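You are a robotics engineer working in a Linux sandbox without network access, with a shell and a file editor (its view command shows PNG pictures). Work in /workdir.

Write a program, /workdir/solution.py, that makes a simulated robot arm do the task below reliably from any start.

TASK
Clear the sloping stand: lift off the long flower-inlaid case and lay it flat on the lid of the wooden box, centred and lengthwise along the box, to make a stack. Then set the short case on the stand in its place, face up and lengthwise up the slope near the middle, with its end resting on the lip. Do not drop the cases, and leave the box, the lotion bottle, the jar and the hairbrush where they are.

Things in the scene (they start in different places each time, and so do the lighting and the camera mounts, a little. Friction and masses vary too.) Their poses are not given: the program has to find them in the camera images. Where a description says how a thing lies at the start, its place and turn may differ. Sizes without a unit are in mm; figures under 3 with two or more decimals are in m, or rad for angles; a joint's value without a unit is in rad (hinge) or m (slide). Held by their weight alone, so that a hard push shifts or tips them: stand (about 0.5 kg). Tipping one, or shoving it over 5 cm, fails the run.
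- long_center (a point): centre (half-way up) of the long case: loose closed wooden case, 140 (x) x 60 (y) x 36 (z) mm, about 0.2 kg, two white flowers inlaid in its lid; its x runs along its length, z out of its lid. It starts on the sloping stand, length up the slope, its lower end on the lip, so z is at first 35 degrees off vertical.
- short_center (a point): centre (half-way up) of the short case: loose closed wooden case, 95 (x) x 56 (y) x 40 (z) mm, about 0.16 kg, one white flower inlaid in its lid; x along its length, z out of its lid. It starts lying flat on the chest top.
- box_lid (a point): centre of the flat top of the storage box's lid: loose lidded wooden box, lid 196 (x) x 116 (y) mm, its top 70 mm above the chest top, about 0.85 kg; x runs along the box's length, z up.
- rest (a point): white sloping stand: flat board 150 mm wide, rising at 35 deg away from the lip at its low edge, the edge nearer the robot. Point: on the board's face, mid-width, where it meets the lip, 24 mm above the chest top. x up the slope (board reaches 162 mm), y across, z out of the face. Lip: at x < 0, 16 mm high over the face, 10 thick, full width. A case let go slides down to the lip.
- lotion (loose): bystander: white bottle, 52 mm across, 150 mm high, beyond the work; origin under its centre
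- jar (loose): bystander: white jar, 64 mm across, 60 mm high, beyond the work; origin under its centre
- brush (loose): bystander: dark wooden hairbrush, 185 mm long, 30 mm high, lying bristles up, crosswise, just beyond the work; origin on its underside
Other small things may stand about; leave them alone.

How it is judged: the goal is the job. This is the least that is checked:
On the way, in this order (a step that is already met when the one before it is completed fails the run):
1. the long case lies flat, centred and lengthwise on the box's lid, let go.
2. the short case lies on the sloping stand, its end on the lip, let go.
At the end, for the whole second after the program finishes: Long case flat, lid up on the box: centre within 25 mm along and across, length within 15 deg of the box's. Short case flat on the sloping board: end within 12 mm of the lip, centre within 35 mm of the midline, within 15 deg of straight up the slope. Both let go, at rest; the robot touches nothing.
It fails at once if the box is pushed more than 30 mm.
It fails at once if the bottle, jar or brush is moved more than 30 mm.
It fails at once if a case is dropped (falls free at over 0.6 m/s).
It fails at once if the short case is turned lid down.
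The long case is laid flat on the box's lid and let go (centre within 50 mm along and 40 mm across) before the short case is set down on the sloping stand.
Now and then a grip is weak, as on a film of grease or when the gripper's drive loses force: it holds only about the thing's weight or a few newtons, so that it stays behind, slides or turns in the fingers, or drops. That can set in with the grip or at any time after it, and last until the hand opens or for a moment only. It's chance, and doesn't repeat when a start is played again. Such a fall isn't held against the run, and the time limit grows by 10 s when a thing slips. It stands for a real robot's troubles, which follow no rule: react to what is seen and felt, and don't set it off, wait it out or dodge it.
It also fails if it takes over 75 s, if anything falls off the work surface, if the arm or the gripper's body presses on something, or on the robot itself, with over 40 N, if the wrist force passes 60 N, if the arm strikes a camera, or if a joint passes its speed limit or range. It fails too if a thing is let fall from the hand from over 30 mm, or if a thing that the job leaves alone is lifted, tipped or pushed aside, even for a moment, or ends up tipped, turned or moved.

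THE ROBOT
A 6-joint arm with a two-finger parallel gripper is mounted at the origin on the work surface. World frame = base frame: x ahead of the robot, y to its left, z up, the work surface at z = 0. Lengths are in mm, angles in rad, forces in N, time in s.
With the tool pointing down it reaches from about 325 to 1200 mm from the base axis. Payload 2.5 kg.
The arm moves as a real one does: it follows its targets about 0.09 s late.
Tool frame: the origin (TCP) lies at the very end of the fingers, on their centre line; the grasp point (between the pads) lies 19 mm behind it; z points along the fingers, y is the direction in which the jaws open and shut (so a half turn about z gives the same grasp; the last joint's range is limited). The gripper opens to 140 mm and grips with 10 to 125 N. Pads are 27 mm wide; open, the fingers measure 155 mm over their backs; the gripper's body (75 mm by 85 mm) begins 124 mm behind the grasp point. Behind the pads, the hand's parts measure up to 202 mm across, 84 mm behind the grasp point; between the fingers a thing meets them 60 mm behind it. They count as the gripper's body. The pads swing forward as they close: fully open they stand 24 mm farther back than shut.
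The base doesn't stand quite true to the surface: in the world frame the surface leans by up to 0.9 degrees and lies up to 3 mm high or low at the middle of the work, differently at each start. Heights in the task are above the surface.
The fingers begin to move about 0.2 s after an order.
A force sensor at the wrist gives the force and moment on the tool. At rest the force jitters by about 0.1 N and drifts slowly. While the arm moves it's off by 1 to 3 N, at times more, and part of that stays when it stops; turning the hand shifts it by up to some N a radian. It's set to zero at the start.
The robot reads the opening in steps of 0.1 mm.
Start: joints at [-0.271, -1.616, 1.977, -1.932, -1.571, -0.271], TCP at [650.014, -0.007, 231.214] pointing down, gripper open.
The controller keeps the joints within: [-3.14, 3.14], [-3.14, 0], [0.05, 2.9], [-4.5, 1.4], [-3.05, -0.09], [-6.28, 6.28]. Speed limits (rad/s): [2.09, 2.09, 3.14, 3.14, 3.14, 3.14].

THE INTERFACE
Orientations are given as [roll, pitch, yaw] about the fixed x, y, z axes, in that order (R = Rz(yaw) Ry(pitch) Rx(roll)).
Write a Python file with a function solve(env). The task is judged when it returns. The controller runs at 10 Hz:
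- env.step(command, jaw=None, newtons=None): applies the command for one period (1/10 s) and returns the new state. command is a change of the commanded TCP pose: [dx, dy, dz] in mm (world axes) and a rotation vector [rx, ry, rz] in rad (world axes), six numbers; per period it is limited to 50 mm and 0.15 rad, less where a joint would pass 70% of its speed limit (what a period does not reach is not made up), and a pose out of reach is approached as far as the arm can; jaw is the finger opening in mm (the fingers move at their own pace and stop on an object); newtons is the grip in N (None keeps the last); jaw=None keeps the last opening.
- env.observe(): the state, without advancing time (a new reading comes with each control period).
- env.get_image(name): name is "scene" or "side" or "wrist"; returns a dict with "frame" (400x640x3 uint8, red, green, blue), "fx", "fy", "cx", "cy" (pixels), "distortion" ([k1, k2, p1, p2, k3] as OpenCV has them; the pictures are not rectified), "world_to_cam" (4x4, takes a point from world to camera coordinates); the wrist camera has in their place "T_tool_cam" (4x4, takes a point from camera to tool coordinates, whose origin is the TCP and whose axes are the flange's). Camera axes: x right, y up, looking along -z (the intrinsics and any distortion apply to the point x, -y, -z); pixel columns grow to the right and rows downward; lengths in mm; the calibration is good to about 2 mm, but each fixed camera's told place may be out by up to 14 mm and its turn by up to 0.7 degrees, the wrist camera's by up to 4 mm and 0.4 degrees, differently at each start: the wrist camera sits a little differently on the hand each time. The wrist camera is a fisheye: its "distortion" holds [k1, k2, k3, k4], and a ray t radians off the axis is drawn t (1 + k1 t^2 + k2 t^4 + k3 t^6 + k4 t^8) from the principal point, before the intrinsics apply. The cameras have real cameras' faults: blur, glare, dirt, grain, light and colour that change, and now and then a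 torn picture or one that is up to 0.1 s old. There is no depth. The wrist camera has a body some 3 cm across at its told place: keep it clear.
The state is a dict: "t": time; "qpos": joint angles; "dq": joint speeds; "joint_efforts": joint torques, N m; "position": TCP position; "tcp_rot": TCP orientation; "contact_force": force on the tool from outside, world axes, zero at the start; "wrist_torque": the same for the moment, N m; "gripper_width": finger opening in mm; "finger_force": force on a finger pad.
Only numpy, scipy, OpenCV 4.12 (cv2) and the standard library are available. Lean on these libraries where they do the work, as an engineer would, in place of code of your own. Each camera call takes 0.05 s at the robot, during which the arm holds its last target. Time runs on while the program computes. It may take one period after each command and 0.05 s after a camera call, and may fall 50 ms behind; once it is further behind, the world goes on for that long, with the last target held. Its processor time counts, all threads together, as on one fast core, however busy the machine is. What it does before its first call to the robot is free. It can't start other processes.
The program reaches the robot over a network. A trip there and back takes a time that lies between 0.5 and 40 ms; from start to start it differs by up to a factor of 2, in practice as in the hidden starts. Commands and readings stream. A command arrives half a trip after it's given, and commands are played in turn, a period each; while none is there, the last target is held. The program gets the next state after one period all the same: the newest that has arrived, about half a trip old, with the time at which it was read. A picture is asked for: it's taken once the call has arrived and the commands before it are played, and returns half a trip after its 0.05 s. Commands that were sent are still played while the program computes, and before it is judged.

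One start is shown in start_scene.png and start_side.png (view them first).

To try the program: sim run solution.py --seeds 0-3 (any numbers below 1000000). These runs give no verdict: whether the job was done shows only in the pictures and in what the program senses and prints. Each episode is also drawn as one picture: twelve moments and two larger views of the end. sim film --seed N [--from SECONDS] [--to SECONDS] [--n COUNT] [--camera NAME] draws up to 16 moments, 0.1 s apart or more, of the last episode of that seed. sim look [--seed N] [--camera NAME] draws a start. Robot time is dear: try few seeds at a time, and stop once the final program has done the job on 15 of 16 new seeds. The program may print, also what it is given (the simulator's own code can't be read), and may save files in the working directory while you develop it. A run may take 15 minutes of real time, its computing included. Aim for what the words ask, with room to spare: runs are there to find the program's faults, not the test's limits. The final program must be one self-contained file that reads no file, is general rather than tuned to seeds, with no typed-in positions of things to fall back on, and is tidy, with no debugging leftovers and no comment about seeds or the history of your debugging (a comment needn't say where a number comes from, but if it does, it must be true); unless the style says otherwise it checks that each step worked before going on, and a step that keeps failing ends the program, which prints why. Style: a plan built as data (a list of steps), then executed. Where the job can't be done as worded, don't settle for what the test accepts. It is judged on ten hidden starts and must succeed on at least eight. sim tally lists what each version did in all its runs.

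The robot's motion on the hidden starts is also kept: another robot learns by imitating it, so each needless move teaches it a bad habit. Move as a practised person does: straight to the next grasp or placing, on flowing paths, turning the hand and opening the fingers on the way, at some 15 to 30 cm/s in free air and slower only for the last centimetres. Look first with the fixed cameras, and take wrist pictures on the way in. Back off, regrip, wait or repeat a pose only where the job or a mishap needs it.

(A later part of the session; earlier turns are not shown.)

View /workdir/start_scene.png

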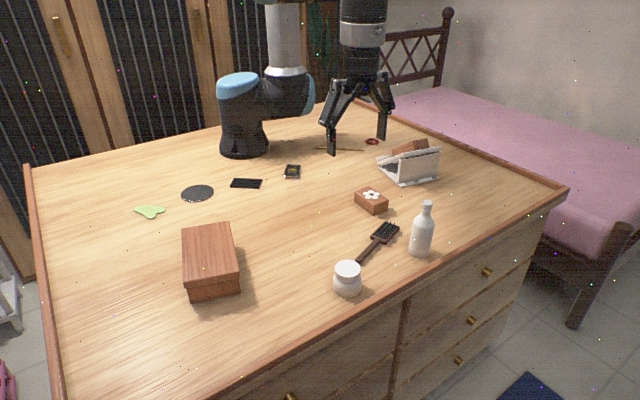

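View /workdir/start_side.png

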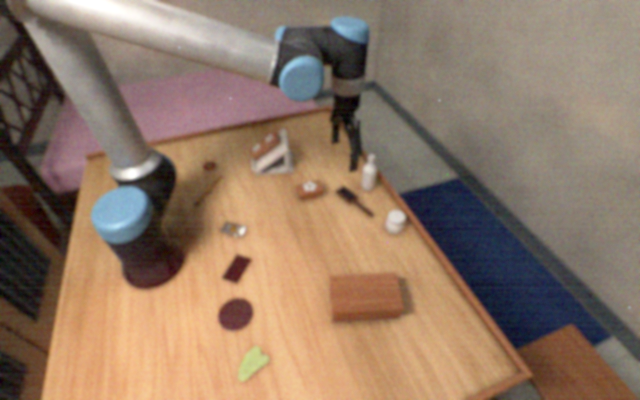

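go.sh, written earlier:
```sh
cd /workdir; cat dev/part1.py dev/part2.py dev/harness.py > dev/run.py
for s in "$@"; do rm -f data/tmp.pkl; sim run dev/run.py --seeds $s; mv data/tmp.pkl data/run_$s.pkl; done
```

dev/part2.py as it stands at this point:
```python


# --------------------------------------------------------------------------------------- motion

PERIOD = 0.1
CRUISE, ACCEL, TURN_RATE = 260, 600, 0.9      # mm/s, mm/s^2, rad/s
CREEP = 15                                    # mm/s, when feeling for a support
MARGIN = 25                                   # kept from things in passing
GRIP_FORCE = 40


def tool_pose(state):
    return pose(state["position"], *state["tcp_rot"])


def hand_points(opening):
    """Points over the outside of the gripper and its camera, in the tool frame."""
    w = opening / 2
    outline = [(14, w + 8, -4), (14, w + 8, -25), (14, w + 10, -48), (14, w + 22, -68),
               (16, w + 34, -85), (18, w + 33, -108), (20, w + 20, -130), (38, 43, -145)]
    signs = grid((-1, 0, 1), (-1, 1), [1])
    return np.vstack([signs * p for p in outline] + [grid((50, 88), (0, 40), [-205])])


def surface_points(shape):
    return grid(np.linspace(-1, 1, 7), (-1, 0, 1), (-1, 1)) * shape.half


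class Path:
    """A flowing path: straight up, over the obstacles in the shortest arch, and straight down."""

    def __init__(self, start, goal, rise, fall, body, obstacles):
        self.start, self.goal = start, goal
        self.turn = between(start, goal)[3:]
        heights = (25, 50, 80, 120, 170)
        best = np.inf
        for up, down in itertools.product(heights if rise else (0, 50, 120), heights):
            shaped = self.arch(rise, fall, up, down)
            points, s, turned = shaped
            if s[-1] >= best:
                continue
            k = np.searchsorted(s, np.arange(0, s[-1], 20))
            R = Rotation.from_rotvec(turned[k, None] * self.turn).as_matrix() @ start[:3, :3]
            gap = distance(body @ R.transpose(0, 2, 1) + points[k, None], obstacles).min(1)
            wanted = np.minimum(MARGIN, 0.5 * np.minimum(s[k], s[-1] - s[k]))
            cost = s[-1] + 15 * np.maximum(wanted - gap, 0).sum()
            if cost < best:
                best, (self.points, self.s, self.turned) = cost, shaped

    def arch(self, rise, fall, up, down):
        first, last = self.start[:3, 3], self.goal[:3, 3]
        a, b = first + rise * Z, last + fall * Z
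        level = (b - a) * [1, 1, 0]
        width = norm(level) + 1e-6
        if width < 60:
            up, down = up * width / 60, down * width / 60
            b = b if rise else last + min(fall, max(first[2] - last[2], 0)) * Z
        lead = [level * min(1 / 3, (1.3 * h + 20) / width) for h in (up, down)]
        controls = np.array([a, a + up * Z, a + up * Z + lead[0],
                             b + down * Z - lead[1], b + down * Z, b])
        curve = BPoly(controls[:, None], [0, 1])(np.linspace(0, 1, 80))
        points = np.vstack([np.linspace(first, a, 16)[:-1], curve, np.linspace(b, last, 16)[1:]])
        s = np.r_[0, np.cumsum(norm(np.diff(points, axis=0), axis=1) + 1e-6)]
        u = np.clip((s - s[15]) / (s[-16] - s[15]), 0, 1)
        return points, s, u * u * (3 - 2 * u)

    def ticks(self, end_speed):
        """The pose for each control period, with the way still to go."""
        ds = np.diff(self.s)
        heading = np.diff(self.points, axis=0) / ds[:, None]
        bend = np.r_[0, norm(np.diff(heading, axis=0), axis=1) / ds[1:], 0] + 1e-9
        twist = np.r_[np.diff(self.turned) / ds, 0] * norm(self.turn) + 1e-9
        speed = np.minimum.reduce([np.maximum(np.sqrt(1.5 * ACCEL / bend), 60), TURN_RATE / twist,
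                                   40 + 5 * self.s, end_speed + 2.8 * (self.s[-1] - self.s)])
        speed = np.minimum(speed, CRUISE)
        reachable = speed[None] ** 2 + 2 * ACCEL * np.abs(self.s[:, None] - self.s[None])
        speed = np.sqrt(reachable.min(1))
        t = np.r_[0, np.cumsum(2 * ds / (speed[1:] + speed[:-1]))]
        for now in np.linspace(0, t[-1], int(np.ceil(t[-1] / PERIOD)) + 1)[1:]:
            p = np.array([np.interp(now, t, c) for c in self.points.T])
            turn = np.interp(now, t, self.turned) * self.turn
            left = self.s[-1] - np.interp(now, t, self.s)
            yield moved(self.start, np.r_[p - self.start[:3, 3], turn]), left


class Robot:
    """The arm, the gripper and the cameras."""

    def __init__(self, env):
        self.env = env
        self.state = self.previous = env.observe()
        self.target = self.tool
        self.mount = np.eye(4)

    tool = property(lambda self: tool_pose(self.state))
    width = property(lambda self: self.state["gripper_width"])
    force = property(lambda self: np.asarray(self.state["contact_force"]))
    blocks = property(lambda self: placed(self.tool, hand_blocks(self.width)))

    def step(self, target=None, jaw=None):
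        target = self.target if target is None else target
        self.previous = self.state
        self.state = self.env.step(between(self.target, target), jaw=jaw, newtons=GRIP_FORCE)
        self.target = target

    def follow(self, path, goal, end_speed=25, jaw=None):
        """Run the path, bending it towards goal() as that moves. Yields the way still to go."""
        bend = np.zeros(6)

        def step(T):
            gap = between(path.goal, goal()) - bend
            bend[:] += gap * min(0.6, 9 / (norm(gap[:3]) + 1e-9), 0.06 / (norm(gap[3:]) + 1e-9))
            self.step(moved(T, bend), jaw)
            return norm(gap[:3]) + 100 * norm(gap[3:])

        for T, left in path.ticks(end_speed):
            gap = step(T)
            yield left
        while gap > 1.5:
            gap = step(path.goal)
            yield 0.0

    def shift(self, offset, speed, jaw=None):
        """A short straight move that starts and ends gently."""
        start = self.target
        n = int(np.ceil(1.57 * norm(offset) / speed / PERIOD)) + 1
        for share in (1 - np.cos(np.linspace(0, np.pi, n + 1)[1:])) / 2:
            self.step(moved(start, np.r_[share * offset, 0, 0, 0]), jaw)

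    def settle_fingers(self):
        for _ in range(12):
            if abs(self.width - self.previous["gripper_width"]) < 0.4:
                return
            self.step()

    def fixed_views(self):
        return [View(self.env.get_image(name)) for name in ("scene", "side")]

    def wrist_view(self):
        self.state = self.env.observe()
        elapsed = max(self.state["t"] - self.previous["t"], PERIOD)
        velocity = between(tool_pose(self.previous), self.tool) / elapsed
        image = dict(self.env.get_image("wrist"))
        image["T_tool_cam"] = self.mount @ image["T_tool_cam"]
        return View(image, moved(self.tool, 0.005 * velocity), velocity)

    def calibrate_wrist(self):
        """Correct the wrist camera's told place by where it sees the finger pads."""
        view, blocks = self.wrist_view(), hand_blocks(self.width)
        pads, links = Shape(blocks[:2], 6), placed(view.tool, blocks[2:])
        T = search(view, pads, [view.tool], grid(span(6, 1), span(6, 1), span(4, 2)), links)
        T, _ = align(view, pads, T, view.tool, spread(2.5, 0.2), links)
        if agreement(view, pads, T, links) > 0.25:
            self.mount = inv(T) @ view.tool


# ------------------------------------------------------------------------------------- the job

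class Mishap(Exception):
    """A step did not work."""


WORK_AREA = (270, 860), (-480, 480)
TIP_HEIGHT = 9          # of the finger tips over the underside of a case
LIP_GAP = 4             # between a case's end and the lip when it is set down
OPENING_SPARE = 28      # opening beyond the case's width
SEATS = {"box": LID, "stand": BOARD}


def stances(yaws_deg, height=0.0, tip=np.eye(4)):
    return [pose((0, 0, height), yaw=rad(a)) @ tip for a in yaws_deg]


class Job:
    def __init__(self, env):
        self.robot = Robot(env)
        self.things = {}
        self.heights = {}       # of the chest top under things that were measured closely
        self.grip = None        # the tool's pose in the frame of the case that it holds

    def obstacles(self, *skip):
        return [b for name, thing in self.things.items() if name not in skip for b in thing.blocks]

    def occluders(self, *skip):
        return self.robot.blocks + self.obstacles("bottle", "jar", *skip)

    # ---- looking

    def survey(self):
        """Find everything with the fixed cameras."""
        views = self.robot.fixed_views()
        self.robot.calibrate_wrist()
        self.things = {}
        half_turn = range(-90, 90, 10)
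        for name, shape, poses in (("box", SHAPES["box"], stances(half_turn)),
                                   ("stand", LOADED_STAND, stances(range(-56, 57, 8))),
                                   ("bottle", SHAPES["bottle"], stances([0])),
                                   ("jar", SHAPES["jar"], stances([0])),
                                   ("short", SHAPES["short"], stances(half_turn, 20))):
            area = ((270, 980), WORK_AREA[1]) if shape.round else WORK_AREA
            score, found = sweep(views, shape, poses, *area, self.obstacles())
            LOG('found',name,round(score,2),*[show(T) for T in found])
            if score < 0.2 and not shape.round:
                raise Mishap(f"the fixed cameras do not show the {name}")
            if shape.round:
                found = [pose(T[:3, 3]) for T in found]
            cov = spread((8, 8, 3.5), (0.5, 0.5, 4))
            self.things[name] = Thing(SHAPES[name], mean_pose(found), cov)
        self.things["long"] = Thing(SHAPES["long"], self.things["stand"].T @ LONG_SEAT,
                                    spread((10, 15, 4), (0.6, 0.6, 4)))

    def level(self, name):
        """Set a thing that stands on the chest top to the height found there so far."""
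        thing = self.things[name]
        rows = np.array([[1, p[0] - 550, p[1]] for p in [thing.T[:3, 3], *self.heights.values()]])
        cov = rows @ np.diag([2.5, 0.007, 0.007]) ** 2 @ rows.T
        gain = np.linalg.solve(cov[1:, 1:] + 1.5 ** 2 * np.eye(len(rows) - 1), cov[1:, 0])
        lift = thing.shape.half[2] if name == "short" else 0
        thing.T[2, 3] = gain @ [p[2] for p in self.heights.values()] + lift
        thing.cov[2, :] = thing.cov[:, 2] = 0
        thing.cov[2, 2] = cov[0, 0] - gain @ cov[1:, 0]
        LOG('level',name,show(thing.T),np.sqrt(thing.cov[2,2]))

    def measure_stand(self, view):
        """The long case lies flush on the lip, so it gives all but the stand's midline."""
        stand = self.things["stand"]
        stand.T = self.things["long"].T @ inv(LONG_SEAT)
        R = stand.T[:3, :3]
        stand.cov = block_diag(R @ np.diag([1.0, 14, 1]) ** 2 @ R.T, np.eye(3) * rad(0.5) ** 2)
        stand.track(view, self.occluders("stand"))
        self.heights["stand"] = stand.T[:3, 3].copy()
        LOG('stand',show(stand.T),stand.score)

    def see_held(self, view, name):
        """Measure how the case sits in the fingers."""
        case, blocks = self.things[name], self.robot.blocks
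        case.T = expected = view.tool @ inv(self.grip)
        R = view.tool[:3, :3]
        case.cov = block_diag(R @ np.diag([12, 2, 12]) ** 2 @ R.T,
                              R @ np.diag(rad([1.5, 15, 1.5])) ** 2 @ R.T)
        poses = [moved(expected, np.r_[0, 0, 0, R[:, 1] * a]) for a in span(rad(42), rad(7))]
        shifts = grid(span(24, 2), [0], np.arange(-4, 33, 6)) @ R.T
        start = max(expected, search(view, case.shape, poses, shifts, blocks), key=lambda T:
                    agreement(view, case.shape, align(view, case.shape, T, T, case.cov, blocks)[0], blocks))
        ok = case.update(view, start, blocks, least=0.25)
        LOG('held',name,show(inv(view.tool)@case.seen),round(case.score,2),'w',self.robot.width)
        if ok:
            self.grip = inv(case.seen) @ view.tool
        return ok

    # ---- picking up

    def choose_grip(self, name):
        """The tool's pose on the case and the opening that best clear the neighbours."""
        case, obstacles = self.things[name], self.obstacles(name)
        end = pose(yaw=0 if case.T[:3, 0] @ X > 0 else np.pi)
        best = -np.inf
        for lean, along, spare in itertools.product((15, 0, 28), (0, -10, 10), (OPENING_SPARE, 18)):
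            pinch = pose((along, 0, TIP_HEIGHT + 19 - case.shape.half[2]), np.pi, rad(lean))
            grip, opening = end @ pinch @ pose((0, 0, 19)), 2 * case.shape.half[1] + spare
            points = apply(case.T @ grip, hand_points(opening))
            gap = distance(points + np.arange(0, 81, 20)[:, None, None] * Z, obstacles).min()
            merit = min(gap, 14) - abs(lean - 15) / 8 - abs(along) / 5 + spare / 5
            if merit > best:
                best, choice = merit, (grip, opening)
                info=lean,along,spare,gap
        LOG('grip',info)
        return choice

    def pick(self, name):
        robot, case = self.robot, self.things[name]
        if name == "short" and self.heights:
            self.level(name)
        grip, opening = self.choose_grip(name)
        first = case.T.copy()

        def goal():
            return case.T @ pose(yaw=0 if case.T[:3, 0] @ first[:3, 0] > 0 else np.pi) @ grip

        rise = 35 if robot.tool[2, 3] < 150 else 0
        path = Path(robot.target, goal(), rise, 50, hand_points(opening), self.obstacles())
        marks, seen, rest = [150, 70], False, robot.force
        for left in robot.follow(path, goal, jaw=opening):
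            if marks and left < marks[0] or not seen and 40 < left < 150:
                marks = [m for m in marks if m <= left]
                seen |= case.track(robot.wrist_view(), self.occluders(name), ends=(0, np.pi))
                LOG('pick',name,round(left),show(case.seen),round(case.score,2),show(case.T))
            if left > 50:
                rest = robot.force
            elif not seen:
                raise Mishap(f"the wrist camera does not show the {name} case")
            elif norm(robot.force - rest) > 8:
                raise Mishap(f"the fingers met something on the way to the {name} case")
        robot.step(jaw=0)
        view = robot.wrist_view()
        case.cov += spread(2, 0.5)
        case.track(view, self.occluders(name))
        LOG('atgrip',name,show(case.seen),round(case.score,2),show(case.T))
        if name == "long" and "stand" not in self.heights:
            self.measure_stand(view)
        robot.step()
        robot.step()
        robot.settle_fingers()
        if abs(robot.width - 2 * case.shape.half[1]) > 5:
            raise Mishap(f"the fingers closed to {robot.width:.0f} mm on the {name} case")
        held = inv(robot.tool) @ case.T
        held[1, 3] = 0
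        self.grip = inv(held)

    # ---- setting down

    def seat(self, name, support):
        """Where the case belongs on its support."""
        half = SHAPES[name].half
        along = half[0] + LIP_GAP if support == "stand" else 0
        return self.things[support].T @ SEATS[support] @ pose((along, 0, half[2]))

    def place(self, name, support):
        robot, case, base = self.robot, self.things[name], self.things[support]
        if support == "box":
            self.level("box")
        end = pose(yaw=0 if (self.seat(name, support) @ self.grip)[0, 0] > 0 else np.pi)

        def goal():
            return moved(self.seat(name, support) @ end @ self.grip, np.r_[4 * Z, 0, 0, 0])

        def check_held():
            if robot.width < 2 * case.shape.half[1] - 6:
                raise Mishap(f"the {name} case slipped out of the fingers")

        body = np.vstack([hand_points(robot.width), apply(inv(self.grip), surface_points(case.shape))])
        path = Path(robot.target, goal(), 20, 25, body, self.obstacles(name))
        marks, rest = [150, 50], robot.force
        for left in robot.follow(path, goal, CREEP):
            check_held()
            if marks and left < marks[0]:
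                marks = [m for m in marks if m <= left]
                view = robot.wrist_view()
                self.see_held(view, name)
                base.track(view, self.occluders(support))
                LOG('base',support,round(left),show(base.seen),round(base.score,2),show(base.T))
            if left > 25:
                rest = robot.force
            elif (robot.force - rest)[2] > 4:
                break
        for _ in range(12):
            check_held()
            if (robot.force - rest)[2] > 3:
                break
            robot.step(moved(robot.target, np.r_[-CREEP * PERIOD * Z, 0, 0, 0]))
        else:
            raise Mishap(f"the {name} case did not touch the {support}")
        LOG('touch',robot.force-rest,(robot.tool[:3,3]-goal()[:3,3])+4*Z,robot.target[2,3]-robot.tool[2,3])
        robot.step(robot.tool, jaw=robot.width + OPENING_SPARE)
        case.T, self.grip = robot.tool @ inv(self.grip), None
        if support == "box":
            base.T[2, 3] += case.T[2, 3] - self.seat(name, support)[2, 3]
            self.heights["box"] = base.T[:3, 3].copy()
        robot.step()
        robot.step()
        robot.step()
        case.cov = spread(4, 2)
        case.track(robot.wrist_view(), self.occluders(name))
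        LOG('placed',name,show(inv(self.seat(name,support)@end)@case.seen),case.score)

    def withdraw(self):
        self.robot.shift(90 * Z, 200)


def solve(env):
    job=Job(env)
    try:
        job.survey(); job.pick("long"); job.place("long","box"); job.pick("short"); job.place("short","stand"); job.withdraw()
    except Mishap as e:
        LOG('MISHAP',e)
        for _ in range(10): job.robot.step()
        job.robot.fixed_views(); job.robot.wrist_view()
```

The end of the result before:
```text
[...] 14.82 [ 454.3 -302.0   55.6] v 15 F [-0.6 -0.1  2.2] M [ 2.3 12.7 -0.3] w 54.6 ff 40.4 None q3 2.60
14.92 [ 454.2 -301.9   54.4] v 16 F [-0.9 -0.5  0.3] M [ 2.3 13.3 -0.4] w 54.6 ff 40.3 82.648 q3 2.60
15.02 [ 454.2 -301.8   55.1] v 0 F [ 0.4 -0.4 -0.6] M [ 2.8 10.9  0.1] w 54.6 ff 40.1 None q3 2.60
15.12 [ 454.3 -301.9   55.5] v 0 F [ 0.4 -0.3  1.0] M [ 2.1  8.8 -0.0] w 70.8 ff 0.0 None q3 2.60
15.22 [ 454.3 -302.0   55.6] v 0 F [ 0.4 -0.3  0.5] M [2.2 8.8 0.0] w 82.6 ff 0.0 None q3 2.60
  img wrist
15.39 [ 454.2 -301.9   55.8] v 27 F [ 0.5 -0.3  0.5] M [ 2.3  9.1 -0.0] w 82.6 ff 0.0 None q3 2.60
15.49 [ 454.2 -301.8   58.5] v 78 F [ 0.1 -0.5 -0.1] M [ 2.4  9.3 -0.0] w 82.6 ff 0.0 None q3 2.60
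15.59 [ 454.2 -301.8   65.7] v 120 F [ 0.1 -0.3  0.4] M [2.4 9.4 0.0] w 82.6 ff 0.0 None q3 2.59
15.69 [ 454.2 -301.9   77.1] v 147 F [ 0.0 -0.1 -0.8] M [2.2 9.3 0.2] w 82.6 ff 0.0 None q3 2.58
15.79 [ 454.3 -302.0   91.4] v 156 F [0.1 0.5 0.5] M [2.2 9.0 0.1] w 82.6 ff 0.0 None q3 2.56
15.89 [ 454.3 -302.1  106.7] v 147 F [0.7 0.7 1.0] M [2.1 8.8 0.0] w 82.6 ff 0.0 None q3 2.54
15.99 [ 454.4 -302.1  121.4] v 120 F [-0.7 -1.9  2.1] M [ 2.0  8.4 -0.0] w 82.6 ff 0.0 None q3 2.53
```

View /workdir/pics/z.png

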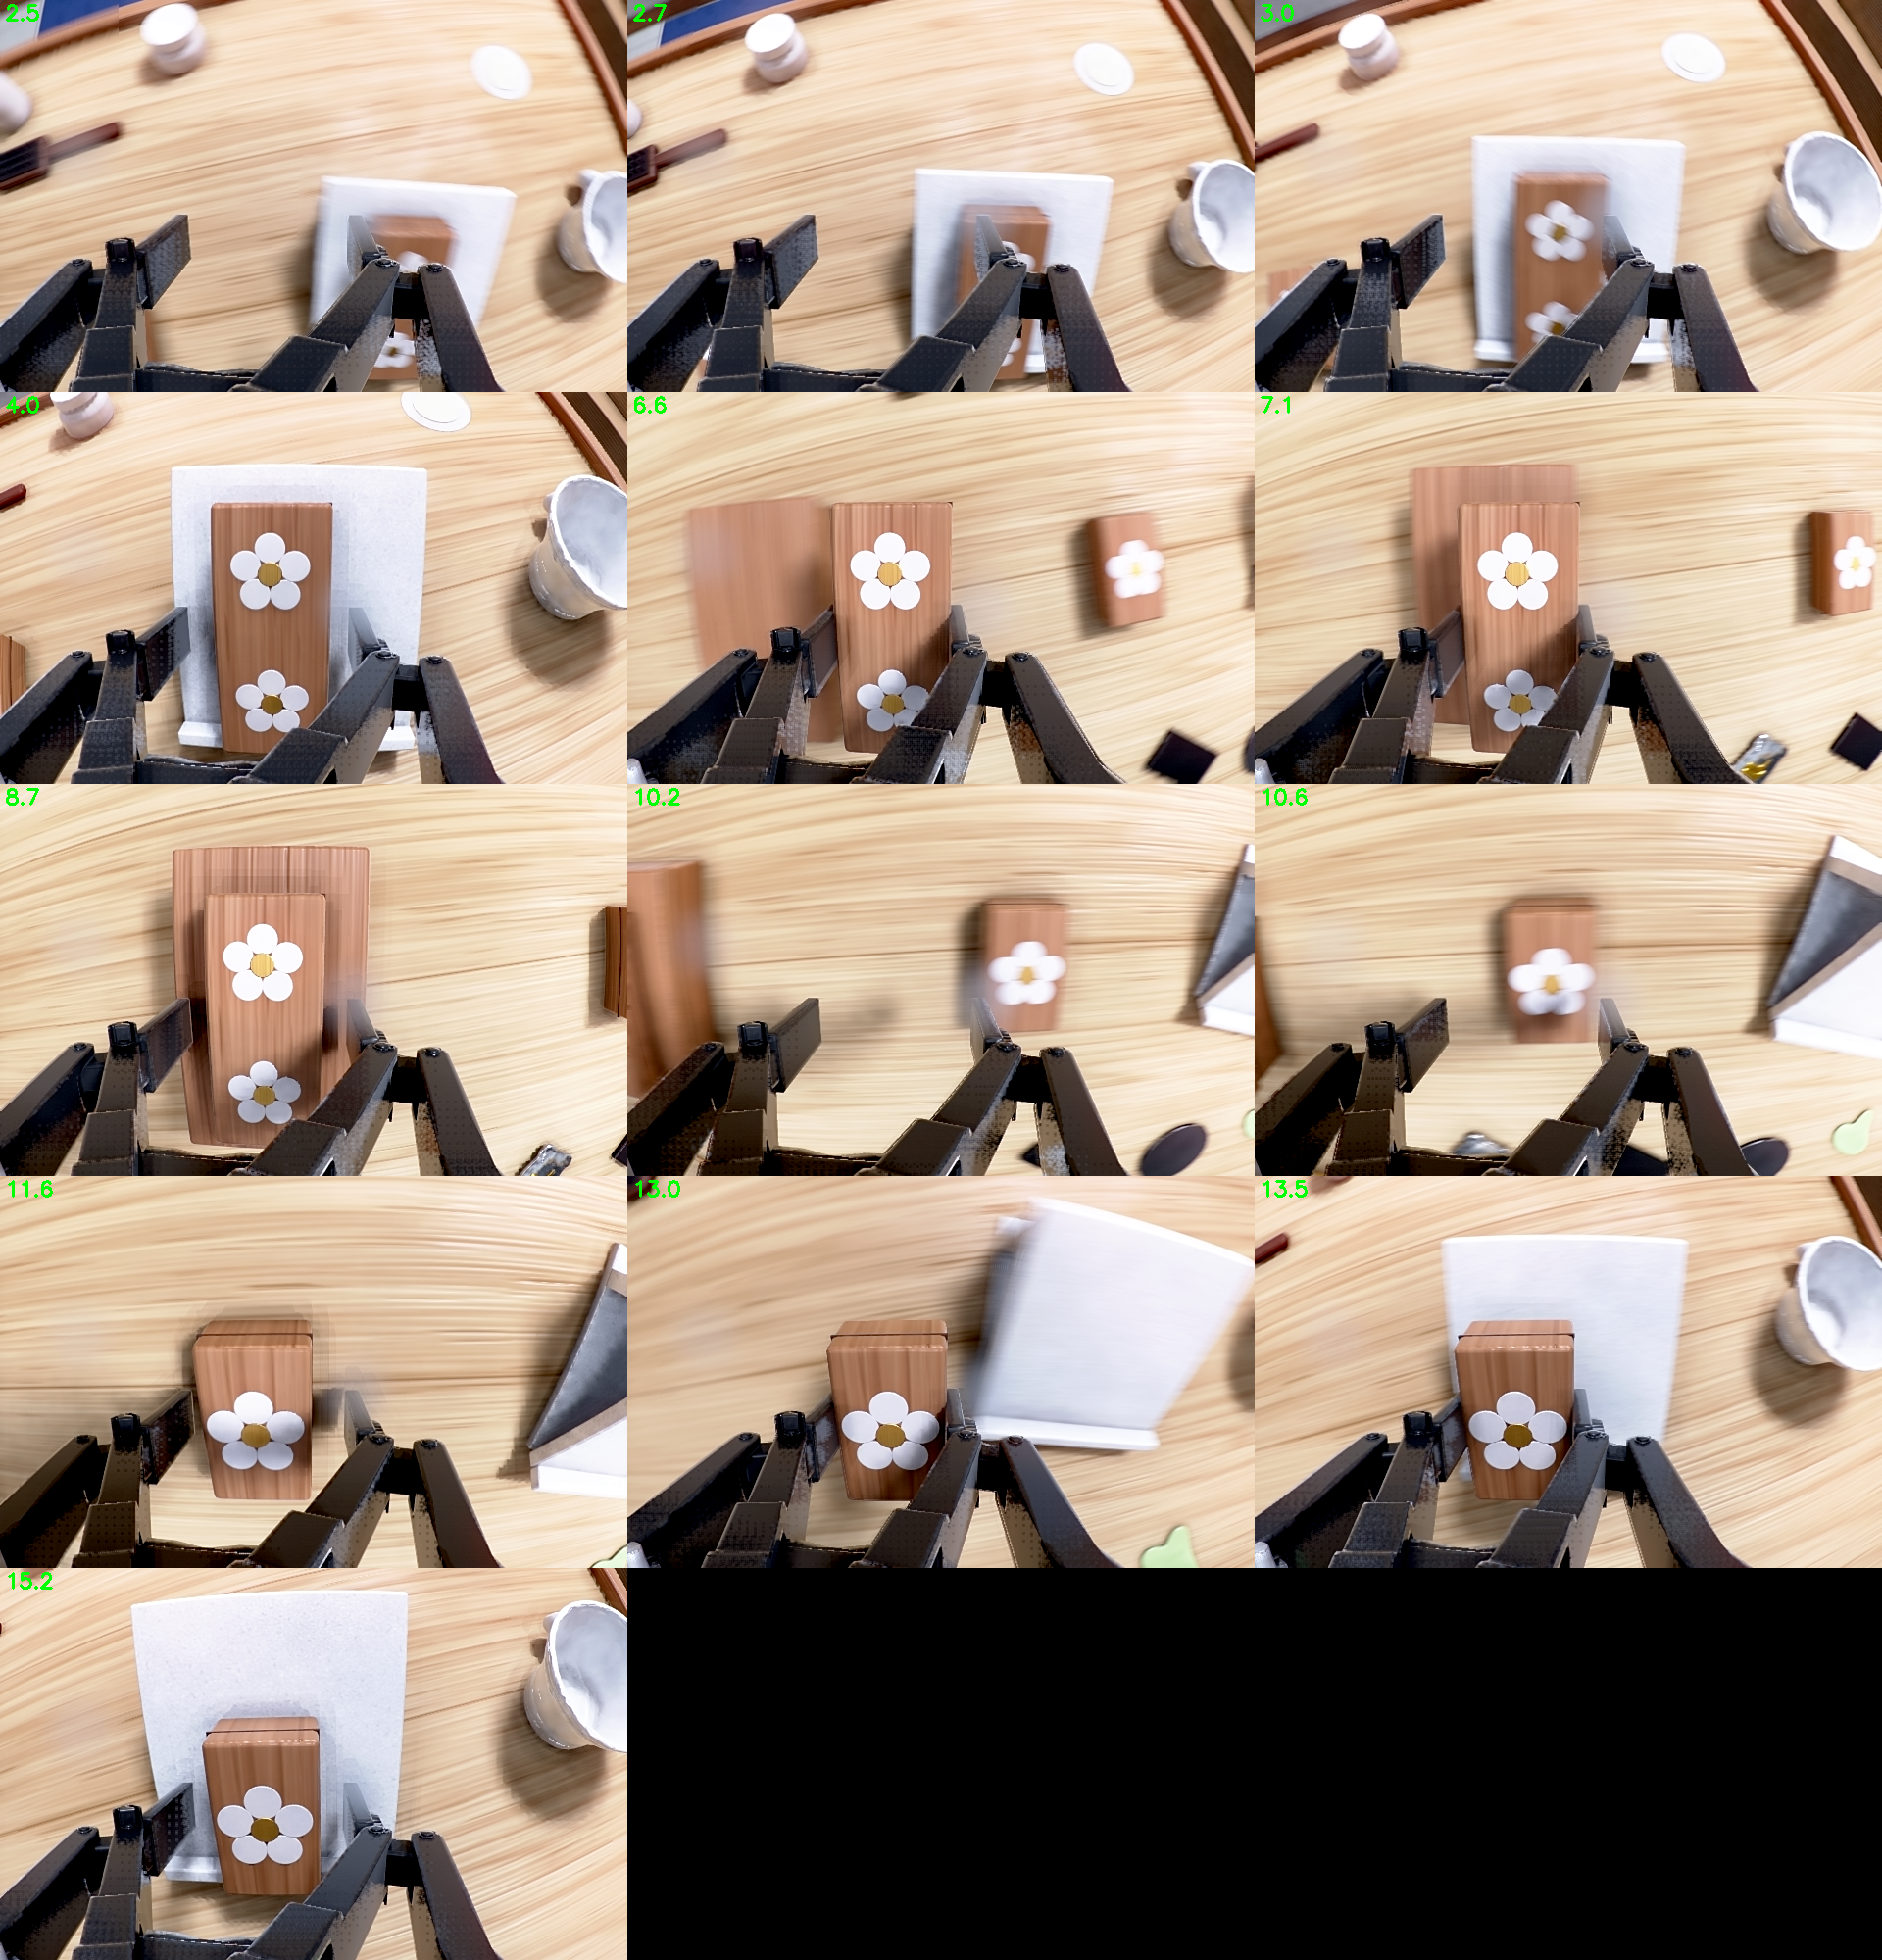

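```bash
cd /workdir; python3 - <<'E'
s=open('dev/part2.py').read()
def R(a,b):
    global s
    assert a in s,a
    s=s.replace(a,b)
R('CREEP = 15 ','CREEP = 10 ')
R('GRIP_FORCE = 40','GRIP_FORCE = 30')
R('''            gap = step(T)
            yield left
''','''            gap = step(T)
            while gap > 12 and left < 60:
                gap = step(T)
            yield left
''')
R('''        case, obstacles = self.things[name], self.obstacles(name)
''','''        case = self.things[name]
        underside = apply(case.T, -case.shape.half * Z)
        obstacles = [b for b in self.obstacles(name) if distance(underside, [b]) > 12]
''')
R('rise, 50, hand','rise, 65, hand')
R('[150, 70], False','[110, 62], False')
R('40 < left < 150','40 < left < 62')
R('marks, rest = [150, 50]','marks, rest = [110, 40]')
R('20, 25, body','20, 30, body')
R('np.r_[4 * Z, 0, 0, 0]','np.r_[2 * Z, 0, 0, 0]'); R('+4*Z','+2*Z')
R('for _ in range(12):\n            check_held','for _ in range(16):\n            check_held')
R('''        if ok:
            self.grip = inv(case.seen) @ view.tool
''','''        change = between(expected, case.seen)
        if ok and (norm(change[:3]) > 6 or norm(change[3:]) > rad(5)):
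            self.grip = inv(case.seen) @ view.tool
            LOG('SLID',change[:3],np.degrees(change[3:]))
        case.T = view.tool @ inv(self.grip)
''')
R('''        case.track(robot.wrist_view(), self.occluders(name))
        LOG('placed',name,show(inv(self.seat(name,support)@end)@case.seen),case.score)''','''        view=robot.wrist_view()
        case.track(view, self.occluders(name))
        LOG('placed',name,show(inv(self.seat(name,support)@end)@case.seen),case.score)
        T0=base.T.copy(); base.cov+=spread(3,1); base.track(view,self.occluders(support)); LOG('basemove',show(inv(T0)@base.seen),base.score)''')
open('dev/part2.py','w').write(s)
E
bash dev/go.sh 0 2 3 5 8 11 16 19 | grep -v -e drawn -e '1 run' -e printed -e found -e level
```

```text
seed 0: ran (18.01 s, 1.0 s of it while the program computed)
  peaks (forces smoothed over 0.04 s; joint_speed as a share of its limit): {'wrist_N': 20.36, 'joint_speed': 0.27}
    1.2 grip (15, 0, 28, np.float64(52.60698896010406))
    2.7 pick long 92 [ 577.6 -282.4   77.5][ -0.2 -34.9 -18. ] 0.41 [ 576.7 -284.    77.1][ -0.1 -35.  -18.1]
    3.0 pick long 52 [ 577.7 -281.5   75.1][ -0.6 -34.7 -16.7] 0.56 [ 577.3 -280.8   77.3][ -0.3 -34.7 -17.2]
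    3.9 atgrip long [ 577.  -281.4   75.9][ -1.  -33.7 -16.4] 0.6 [ 577.1 -281.2   76.2][ -0.8 -34.  -16.6]
    3.9 stand [ 527.5 -278.6   -1.6][ -0.7   1.1 -16.8] 0.65815145
    7.0 held long [ 2.2  0.5 -8.1][179.6  13.9  -1. ] 0.47 w 59.004000000000005
    7.0 base box 90 [532.  335.3  -0.2][ 0.4 -0.3  6.5] 0.46 [528.5 347.5  -0.5][0.3 0.1 6.8]
    7.3 held long [ 2.2  0.7 -8.2][179.3  13.8  -1. ] 0.44 w 59.004000000000005
    7.3 base box 38 [531.5 332.3   0.2][0.3 0.2 6.3] 0.54 [531.4 336.6  -0.6][0.3 0.2 6.4]
    8.3 touch [-4.3 -2.5 22.1] [ 0.1 -0.1  3.5] -1.4633140598193677
    8.8 placed long [-0.9  0.1 -2. ][0.8 2.1 0.1] 0.4652449
    8.8 basemove [ 1.5 -3.3 -3.4][-0.1 -1.4  0.9] 0.47120452
    8.8 grip (15, 0, 28, np.float64(105.14634797999533))
    10.4 pick short 105 [584.6  63.8  17.5][-0.1 -0.3  5.7] 0.35 [582.8  73.6  20.5][-0.1 -0.2  5.7]
    10.7 pick short 52 [584.2  65.3  18.6][-0.2 -0.1  5.8] 0.48 [583.7  66.7  20.2][-0.1 -0.2  5.8]
    11.6 atgrip short [583.   65.   16.9][ 0.  -0.1  6.2] 0.48 [583.3  65.4  18.2][-0.  -0.1  6.1]
    13.6 held short [  2.    0.6 -11.8][179.4  12.6  -0.4] 0.53 w 55.044000000000004
    13.6 base stand 91 [ 529.1 -277.7   -0.5][ -0.6   1.3 -16.9] 0.54 [ 528.  -278.3   -1.3][ -0.7   1.2 -16.9]
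    13.9 held short [ 1.7  0.8 -9.9][179.1  13.8  -0.7] 0.53 w 55.044000000000004
    13.9 base stand 39 [ 528.8 -278.7   -1.4][ -0.6   1.2 -17. ] 0.58 [ 528.1 -278.2   -1.3][ -0.6   1.2 -16.9]
    15.3 touch [-2.3  1.3  6.3] [ 0.1 -0.  -1.9] -1.117320573283159
    15.8 placed short [-4.5 -1.2 -2.9][-0.4 -1.3 -0.3] 0.5582522
    15.8 basemove [1.4 0.3 0.8][ 0.5  0.4 -0.2] 0.65366125
seed 2: ran (16.99 s, 0.94 s of it while the program computed)
  peaks (forces smoothed over 0.04 s; joint_speed as a share of its limit): {'wrist_N': 17.32, 'joint_speed': 0.34}
    1.2 grip (15, 0, 28, np.float64(52.6069889601041))
    2.5 pick long 91 [ 520.6 -210.2   76.4][ -0.1 -35.1 -15. ] 0.47 [ 521.7 -208.1   77.6][ -0.1 -34.9 -14.8]
    2.8 pick long 51 [ 518.3 -213.    74.4][ -0.5 -34.9 -14.1] 0.61 [ 519.3 -211.9   75.8][ -0.3 -34.9 -14.5]
    3.7 atgrip long [ 517.9 -213.4   72.6][ -0.7 -34.4 -14. ] 0.6 [ 518.2 -213.2   73.4][ -0.6 -34.5 -14.2]
    3.7 stand [ 471.7 -203.5   -5. ][ -0.5   0.5 -14.3] 0.7248192
    6.4 held long [ 0.9  0.5 -8.4][179.4  14.1  -0.1] 0.54 w 59.13600000000001
    6.4 base box 89 [626.9 289.8  -3.7][  0.1  -0.4 -13.6] 0.54 [627.7 300.7  -3.2][  0.1   0.1 -13.5]
    6.8 held long [ 0.9  0.4 -8.2][179.3  14.   -0. ] 0.53 w 59.13600000000001
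    6.8 base box 38 [628.3 288.   -0.6][  0.2   0.3 -11.8] 0.59 [628.5 296.4  -2.6][  0.2   0.2 -12.6]
    7.6 touch [ 0.4 -2.3  6.8] [ 0.1 -0.   5.2] -1.9543836227747278
    8.1 placed long [ 0.5 -0.6 -1.9][-0.3  1.3  0. ] 0.53794456
    8.1 basemove [ 0.9 -4.8 -4.2][ 0.4 -0.1  1.5] 0.5270566
    8.1 grip (15, 0, 28, np.float64(99.04334290934243))
    9.8 pick short 109 [503.4  19.5  17.8][ 0.   0.2 12.2] 0.43 [504.3  21.9  18.4][ 0.   0.1 12. ]
    10.1 pick short 54 [500.4  14.4  17.1][ 0.   0.3 11.9] 0.54 [501.6  15.8  18.2][ 0.1  0.2 12. ]
    11.0 atgrip short [500.4  13.2  15.8][-0.2  0.5 12. ] 0.51 [500.7  13.8  16.8][-0.1  0.4 12. ]
    12.6 held short [ 0.8  0.8 -9.8][178.9  13.4  -0.2] 0.48 w 55.044000000000004
    12.6 base stand 92 [ 473.5 -200.8   -5.9][ -0.3   0.5 -14.4] 0.65 [ 472.3 -202.4   -5.2][ -0.4   0.4 -14.4]
    13.0 held short [ 0.6  0.7 -8.7][179.1  13.8  -0.2] 0.52 w 55.044000000000004
    13.0 base stand 39 [ 471.7 -199.5   -1.6][ -0.3   0.1 -14.2] 0.74 [ 472.4 -202.1   -4.4][ -0.3   0.2 -14.4]
    14.3 touch [-2.8  0.9  3.3] [-0.1  0.1 -1. ] -1.022488041388577
    14.8 placed short [-4.9 -1.4 -4. ][-0.2 -0.5 -0.3] 0.52927196
    14.8 basemove [ 1.9 -0.7 -0.1][ 0.3  0.5 -0.1] 0.73230374
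seed 3: ran (20.32 s, 0.97 s of it while the program computed)
  peaks (forces smoothed over 0.04 s; joint_speed as a share of its limit): {'wrist_N': 6.32, 'joint_speed': 0.43}
    1.2 grip (15, 0, 28, np.float64(52.60698896010407))
    3.2 pick long 90 [337.2 357.1  70.9][ -0.  -36.1   3.5] 0.43 [345.2 347.6  74.7][  0.  -35.5   3.4]
    3.6 pick long 52 [335.3 360.   70.4][  0.1 -35.9   3.3] 0.6 [336.6 358.1  72.3][  0.1 -35.8   3.3]
    4.6 atgrip long [335.8 360.2  70.1][ -0.3 -35.8   3.1] 0.57 [335.9 359.8  70.7][ -0.2 -35.8   3.2]
    4.6 stand [289.9 362.6  -8.6][-0.2 -0.6  3.2] 0.63252014
    7.8 held long [ 1.2  0.8 -9. ][178.3  14.4  -0.2] 0.48 w 58.87200000000001
    7.8 base box 91 [ 472.6 -283.1    0.6][  0.   -0.4 -19.3] 0.24 [ 473.1 -291.7    0.1][ -0.   -0.  -19.6]
    8.2 held long [ 0.4  0.5 -7.7][178.9  13.4  -0.2] 0.44 w 58.87200000000001
    8.2 base box 38 [ 466.  -288.2   -0.3][  0.1   0.4 -21. ] 0.58 [ 469.3 -295.    -1.6][  0.1   0.3 -20.3]
    10.0 touch [-0.4 -0.9  3.2] [-0.   0.1 -6. ] -1.0399987498625336
    10.4 placed long [ 0.1 -0.4  0.2][ 0.1 -0.1  0.3] 0.4976923
    10.4 basemove [-4.9 -0.3 -1.8][-0.1  2.1 -0.5] 0.502353
    10.4 grip (15, 0, 28, np.float64(84.58276019903815))
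    12.1 pick short 104 [616.9 -63.1  18.1][ 0.2 -0.3 19.7] 0.38 [619.1 -59.2  15.8][ 0.1 -0.2 20.7]
    12.5 pick short 51 [615.  -64.   15.8][ 0.1 -0.2 20.7] 0.54 [616.3 -62.8  15.4][ 0.1 -0.2 20.4]
    13.4 atgrip short [615.2 -64.8  14.2][-0.1 -0.5 21.2] 0.51 [615.5 -64.3  14.7][-0.  -0.4 21. ]
    16.0 held short [ 0.5  0.  -8.8][179.9  17.1   0. ] 0.56 w 55.044000000000004
    16.0 base stand 96 [291.7 361.2  -6.7][-0.3 -0.1  3.5] 0.32 [290.  363.1  -8.2][-0.2 -0.4  3.3]
    16.5 held short [ 0.5  0.2 -9.1][179.6  17.   -0.2] 0.59 w 55.044000000000004
    16.5 base stand 30 [290.4 362.5  -6.1][-0.2 -0.2  3.3] 0.77 [290.  363.2  -8.1][-0.2 -0.3  3.3]
    17.6 touch [-0.4 -1.1  3.1] [-0.1 -0.  -0. ] -0.9843668521887992
    18.1 placed short [-4.5 -0.8 -0.3][-1.1  1.  -0. ] 0.527825
    18.1 basemove [ 1.4 -0.2  1.1][0.5 0.4 0.1] 0.7295281
seed 5: ran (20.02 s, 0.95 s of it while the program computed)
  peaks (forces smoothed over 0.04 s; joint_speed as a share of its limit): {'wrist_N': 12.83, 'joint_speed': 0.41}
    1.1 grip (15, 0, 28, np.float64(52.60698896010407))
    3.1 pick long 90 [441.4 362.9  77.7][ -0.1 -34.8  -6.3] 0.41 [439.9 365.5  77.1][ -0.1 -34.9  -6.3]
    3.5 pick long 52 [437.4 369.2  79.1][  0.  -34.7  -7.3] 0.56 [437.6 369.5  77. ][ -0.2 -34.9  -6.9]
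    4.4 atgrip long [437.3 369.1  78.7][ -0.2 -34.3  -7.3] 0.55 [437.4 369.2  78.1][ -0.2 -34.5  -7.2]
    4.4 stand [389.5 370.    0. ][-0.1  0.6 -7.3] 0.6921012
    7.7 held long [  3.5   0.7 -12.6][179.1  14.7   0.6] 0.43 w 59.004000000000005
    7.7 base box 92 [ 572.6 -347.4    1. ][ -0.1  -0.  -46.2] 0.3 [ 572.4 -346.5    0.9][ -0.   -0.  -46.1]
    8.1 held long [ 1.9 -0.2 -9.2][-179.3   13.5    0.1] 0.43 w 59.004000000000005
    8.1 base box 39 [ 570.9 -342.8   -2.2][ -0.1  -0.  -43.9] 0.49 [ 571.2 -345.2   -2.2][ -0.1  -0.1 -44.5]
    10.0 touch [0.9 0.2 6.2] [ 0.1 -0.1 -6.8] -1.2368962534327181
    10.5 placed long [ 0.3 -0.1  0.4][ 1.6  1.5 -0.3] 0.45491198
    10.5 basemove [-4.5  0.1 -1.9][0.1 0.7 2.3] 0.59846115
    10.5 grip (15, 0, 28, np.float64(99.61914558736753))
    12.8 pick short 90 [480.6 101.3  17.4][ 0.2 -0.3 28.9] 0.38 [480.7 100.5  17.2][ 0.1 -0.2 28.8]
    13.2 pick short 52 [481.2  99.8  18.9][ 0.  -0.5 28.9] 0.5 [480.9 100.7  17.3][ 0.1 -0.4 28.9]
    14.1 atgrip short [481.   99.5  17.3][ 0.1 -0.5 29.1] 0.48 [481.   99.8  17.3][ 0.1 -0.5 29.1]
    15.9 held short [  1.4   0.5 -10.9][179.1  14.3  -0.2] 0.48 w 55.044000000000004
    15.9 base stand 97 [388.8 364.6   1.4][-0.   1.1 -6.7] 0.49 [389.6 370.    0.2][ 0.   0.6 -7.3]
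    16.3 held short [  1.2   0.5 -10.3][179.3  15.1   0. ] 0.51 w 55.044000000000004
    16.3 base stand 30 [389.7 369.3   2.6][ 0.   0.4 -7.2] 0.79 [389.6 370.4   0.5][ 0.1  0.5 -7.3]
    17.3 touch [-1.9 -1.5  4.8] [-0.1 -0.   1. ] -0.9711621609877312
    17.8 placed short [-4.3 -0.6 -0.3][-0.4  0.3  0.1] 0.50951606
    17.8 basemove [ 0.6 -0.1  1.4][0.1 0.4 0.1] 0.7540422
seed 8: ran (20.62 s, 1.04 s of it while the program computed)
  peaks (forces smoothed over 0.04 s; joint_speed as a share of its limit): {'wrist_N': 10.43, 'joint_speed': 0.37}
    1.3 grip (15, 0, 28, np.float64(52.60698896010414))
    3.2 pick long 90 [ 446.8 -376.1   76.4][ -0.  -35.2   9.4] 0.49 [ 447.6 -374.6   77.1][ -0.  -35.1   9.3]
    3.6 pick long 52 [ 444.1 -382.5   77. ][ -0.4 -34.8  10.2] 0.6 [ 444.  -382.4   75.8][ -0.3 -35.    9.9]
    4.5 atgrip long [ 443.9 -382.8   76.9][ -1.2 -34.2  10.4] 0.62 [ 443.9 -382.7   76.5][ -1.  -34.4  10.2]
    4.5 stand [ 395.3 -381.2   -1.8][-0.8  0.7  9.8] 0.7095162
    7.9 held long [  2.9   0.6 -10.7][178.5  14.4  -0.6] 0.53 w 59.004000000000005
    7.9 base box 88 [568.  345.6   3.2][ 0.1  0.6 10.4] 0.42 [566.5 328.3   3.6][ 0.1  0.  10.4]
    8.2 held long [  2.8   0.5 -10.6][178.8  14.2  -0.7] 0.49 w 59.004000000000005
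    8.2 base box 37 [565.1 338.4   2.7][ 0.   0.3 11.2] 0.4 [565.9 330.2   3.6][ 0.1  0.2 10.9]
    10.1 touch [-0.1  0.3  3.3] [-0.1 -0.  -7. ] -1.0155556027826549
    10.6 placed long [-0.8 -0.3 -0.9][0.3 0.9 0.3] 0.507501
    10.6 basemove [-2.  11.6 -3.3][-0.8  1.4  0.3] 0.55781984
    10.6 grip (15, 0, 28, np.float64(87.84972712962266))
    12.9 pick short 94 [ 605.3 -105.7   21.4][ -0.1  -0.1 -19.7] 0.36 [ 606.6 -118.8   18.2][ -0.1  -0.  -20.2]
    13.3 pick short 55 [ 603.1 -107.4   15.2][  0.   -0.4 -18.7] 0.36 [ 604.5 -106.7   18.4][ -0.   -0.2 -18.9]
    14.3 atgrip short [ 603.3 -109.1   14.5][  0.   -0.4 -17.2] 0.44 [ 603.6 -108.5   16.1][ -0.   -0.4 -17.6]
    16.3 held short [  2.9   0.6 -10.3][179.   12.1  -0.9] 0.5 w 55.044000000000004
    16.3 base stand 94 [ 398.1 -378.9    0.3][-0.4  1.3  9.4] 0.47 [ 395.8 -382.1   -1.5][-0.7  0.8  9.8]
    16.7 held short [ 2.3  0.6 -8.9][179.2  11.6  -1. ] 0.49 w 55.044000000000004
    16.7 base stand 39 [ 396.2 -380.1    1.5][-0.6  0.8  9.6] 0.78 [ 395.7 -382.    -1.5][-0.6  0.7  9.8]
    17.9 touch [-2.9 -0.1  4.5] [ 0.  -0.2  0.2] -1.2212872402612192
    18.4 placed short [-4.9  0.1 -1.4][-0.7  1.4 -0. ] 0.5386318
    18.4 basemove [1.3 1.4 0.8][ 0.1  0.2 -0.3] 0.74871445
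seed 11: ran (19.24 s, 0.92 s of it while the program computed)
  peaks (forces smoothed over 0.04 s; joint_speed as a share of its limit): {'wrist_N': 20.31, 'joint_speed': 0.37}
    1.1 grip (15, 0, 28, np.float64(52.60698896010411))
    3.2 pick long 92 [ 408.3 -385.6   75.6][ -0.1 -35.2 -16.2] 0.46 [ 408.6 -385.1   76.2][ -0.1 -35.1 -16.1]
    3.6 pick long 53 [ 403.7 -392.3   75.6][ -0.4 -34.9 -15.7] 0.6 [ 404.  -392.2   74.7][ -0.2 -35.  -16. ]
    4.5 atgrip long [ 403.7 -392.5   73.7][ -1.  -34.2 -15.4] 0.6 [ 403.8 -392.4   74. ][ -0.8 -34.4 -15.6]
    4.5 stand [ 359.4 -375.1   -4.4][ -0.7   0.4 -16. ] 0.7375595
    7.5 held long [ 2.2  0.7 -8.7][178.8  14.6  -0.5] 0.49 w 58.87200000000001
    7.5 base box 94 [471.7 221.3  -2.1][  0.1   0.2 -12.8] 0.36 [471.6 223.7  -1.9][  0.1   0.2 -12.8]
    7.8 held long [ 2.2  0.8 -8.8][178.6  15.1  -0.6] 0.48 w 58.87200000000001
    7.8 base box 39 [471.  224.4  -2. ][  0.    0.3 -13.8] 0.33 [471.4 226.   -2.3][  0.    0.3 -13.4]
    9.6 touch [ 0.2 -1.2  6.1] [ 0.  -0.  -4.9] -1.1120620201130436
    10.0 placed long [-3.4 -0.8 -4.7][-0.9  1.7 -0.2] 0.46054393
    10.0 basemove [-2.3  5.3 -1.5][-0.5  1.8 -2.8] 0.45140952
    10.0 grip (15, 0, 28, np.float64(21.906943634794747))
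    11.3 pick short 106 [485.8  89.2  17. ][-0.1 -0.3 15.9] 0.38 [487.9  81.6  14.6][-0.1 -0.2 18.1]
    11.7 pick short 50 [486.6  82.6  16.9][-0.1 -0.4 18.1] 0.58 [487.2  82.   14.7][-0.1 -0.3 18.1]
    12.6 atgrip short [486.1  82.3  12.8][-0.1 -0.8 18.2] 0.52 [486.4  82.2  13.6][-0.1 -0.7 18.1]
    15.1 held short [ 1.6  0.5 -9.8][179.5  13.8   0.4] 0.5 w 55.044000000000004
    15.1 base stand 87 [ 360.9 -374.8   -4.7][ -0.6   0.6 -15.9] 0.71 [ 359.8 -375.1   -4.5][ -0.7   0.5 -16. ]
    15.4 held short [ 1.5  0.7 -9.2][179.2  13.9  -0. ] 0.53 w 55.044000000000004
    15.4 base stand 37 [ 360.  -372.9   -3.6][ -0.4   0.5 -16.3] 0.7 [ 359.8 -375.    -4.4][ -0.6   0.5 -16.1]
    16.5 touch [-3.1  1.5  6.5] [0.  0.  1.1] -1.1029487040258346
    17.0 placed short [-4.5 -0.5 -0.9][-0.6  0.5 -0.1] 0.55848974
    17.0 basemove [ 1.6  0.3 -0.2][-0.2 -0.1 -0.3] 0.77045727
seed 16: ran (18.07 s, 0.97 s of it while the program computed)
  peaks (forces smoothed over 0.04 s; joint_speed as a share of its limit): {'wrist_N': 24.27, 'joint_speed': 0.36}
    1.2 grip (15, 0, 28, np.float64(52.60698896010405))
    2.7 pick long 110 [571.4 297.6  76.9][  0.7 -34.8  -3. ] 0.46 [571.3 299.4  76.7][  0.5 -34.9  -2.9]
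    3.1 pick long 51 [571.1 303.4  77.1][  0.8 -34.6  -4.5] 0.61 [570.9 303.4  75.9][  0.6 -34.9  -3.8]
    4.0 atgrip long [571.4 303.4  75.9][  0.2 -34.5  -4.5] 0.61 [571.2 303.3  75.9][  0.2 -34.6  -4.3]
    4.0 stand [525.1 318.8  -2.5][ 0.2  0.5 -4.3] 0.69552344
    6.6 held long [ 2.9  0.6 -9.9][178.5  14.3   0.8] 0.58 w 59.004000000000005
    6.6 base box 89 [ 453.6 -177.4   -1. ][-0.1 -0.1 34.2] 0.34 [ 453.2 -180.7   -0.9][-0.   0.1 34.4]
    7.0 held long [ 2.8  0.7 -9.6][178.3  14.1   0.4] 0.56 w 59.004000000000005
    7.0 base box 38 [ 452.7 -182.3    0.7][-0.   0.2 35. ] 0.5 [ 452.9 -182.2    0.3][-0.   0.1 35. ]
    8.2 touch [-4.3  4.2 21.5] [ 0.1 -0.1  0.4] -1.3894019967547422
    8.7 placed long [ 1.6 -1.3  1.6][-2.3  0.9 -0.1] 0.53570676
    8.7 basemove [-1.2 -2.1 -2.8][-0.1 -0.8  0.5] 0.5227617
    8.7 grip (15, 0, 28, np.float64(50.505256920922236))
    10.6 pick short 92 [579.6 121.   21.3][ 0.5 -0.2 43.2] 0.53 [582.3 126.3  19.1][ 0.3 -0.1 43.4]
    10.9 pick short 52 [578.9 121.4  20. ][ 0.2 -0.1 43. ] 0.57 [579.6 121.9  19.4][ 0.2 -0.1 43.1]
    11.8 atgrip short [578.2 121.   17. ][ 0.1 -0.3 42.7] 0.53 [578.6 121.2  18. ][ 0.2 -0.2 42.8]
    13.6 held short [  1.5   0.6 -11.4][179.3  12.2   0.1] 0.51 w 55.044000000000004
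    13.6 base stand 93 [526.  312.9   3.7][-0.1  0.8 -4.1] 0.63 [525.6 317.8  -1.1][ 0.1  0.4 -4.6]
    14.0 held short [  1.4   0.5 -10.9][179.2  12.3  -0. ] 0.53 w 55.044000000000004
    14.0 base stand 39 [524.8 314.6   2. ][-0.1  0.5 -3.9] 0.75 [525.6 318.1  -0.7][ 0.1  0.3 -4.5]
    15.4 touch [-2.9 -0.3  5.3] [-0.  -0.  -1.9] -1.070511415251353
    15.8 placed short [-5.4 -0.  -3.2][-0.7 -0.3  0.1] 0.5407698
    15.8 basemove [ 1.3  0.4 -0.8][-0.3  0.5  0.1] 0.75668716
seed 19: ran (17.62 s, 0.98 s of it while the program computed)
  peaks (forces smoothed over 0.04 s; joint_speed as a share of its limit): {'wrist_N': 16.14, 'joint_speed': 0.38}
    1.2 grip (15, 0, 28, np.float64(52.60698896010412))
    2.9 pick long 95 [392.5 246.7  76.6][ -0.1 -34.6 -15. ] 0.46 [389.8 249.2  76. ][ -0.1 -34.8 -15.1]
    3.2 pick long 54 [390.1 248.7  76.4][ -0.1 -34.6 -15.1] 0.58 [390.1 248.8  76.1][ -0.1 -34.7 -15.1]
    4.1 atgrip long [389.9 248.4  76.6][ -0.4 -34.5 -15.2] 0.56 [390.  248.5  76.5][ -0.4 -34.6 -15.2]
    4.1 stand [340.1 244.9  -1.7][ -0.2   0.4 -15.4] 0.7062395
    6.6 held long [  3.3   1.5 -12. ][179.1  14.8   0.5] 0.54 w 58.87200000000001
    6.6 base box 99 [ 602.6 -188.8   -3.4][0.1 0.2 8.7] 0.43 [ 601.4 -185.6   -2.2][ 0.  -0.   8.5]
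    7.0 held long [  2.7   1.2 -10.4][179.5  14.3   0.1] 0.49 w 58.87200000000001
    7.0 base box 30 [ 600.8 -190.3   -0.5][0.2 0.8 9.3] 0.49 [ 602.  -190.7   -2.2][0.1 0.5 9.1]
    8.2 touch [-4.8  3.6 14.7] [ 0.1 -0.1 -0.8] -1.2305231241127075
    8.7 placed long [-0.  -2.3 -1. ][-1.6  1.  -0.2] 0.48188287
    8.7 basemove [ 2.5 -0.1 -0.7][-0.   0.8  1.1] 0.41388327
    8.7 grip (15, 0, 28, np.float64(44.65734799193829))
    10.3 pick short 93 [526.7  49.2  18.1][-0.1 -0.4 11.7] 0.34 [526.   50.7  17.9][-0.1 -0.2 11.7]
    10.6 pick short 52 [526.7  49.   19.8][-0.  -0.2 10.8] 0.52 [526.5  49.9  17.9][-0.  -0.2 11.2]
    11.5 atgrip short [526.1  48.3  19.7][-0.1 -0.1 10.4] 0.49 [526.3  48.7  19. ][-0.1 -0.1 10.6]
    13.4 held short [  1.    1.3 -11.9][179.8  14.5   0.6] 0.53 w 55.044000000000004
    13.4 base stand 88 [343.1 244.5  -0.1][ -0.3   0.7 -15. ] 0.38 [340.8 245.9  -1.6][ -0.2   0.4 -15.3]
    13.7 held short [  0.9   1.1 -11. ][179.8  15.    0.8] 0.54 w 55.044000000000004
    13.7 base stand 37 [342.1 243.6   1.3][ -0.1   0.3 -15.3] 0.78 [340.8 245.9  -1.4][ -0.1   0.3 -15.4]
    14.9 touch [-2.6  0.7  4. ] [0.  0.1 0. ] -1.0274215347008848
    15.4 placed short [-3.2 -1.9 -1.1][-0.5 -0.7 -0.3] 0.53626186
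    15.4 basemove [ 2.2 -0.5  1.6][ 0.4  0.2 -0.3] 0.76631254
```

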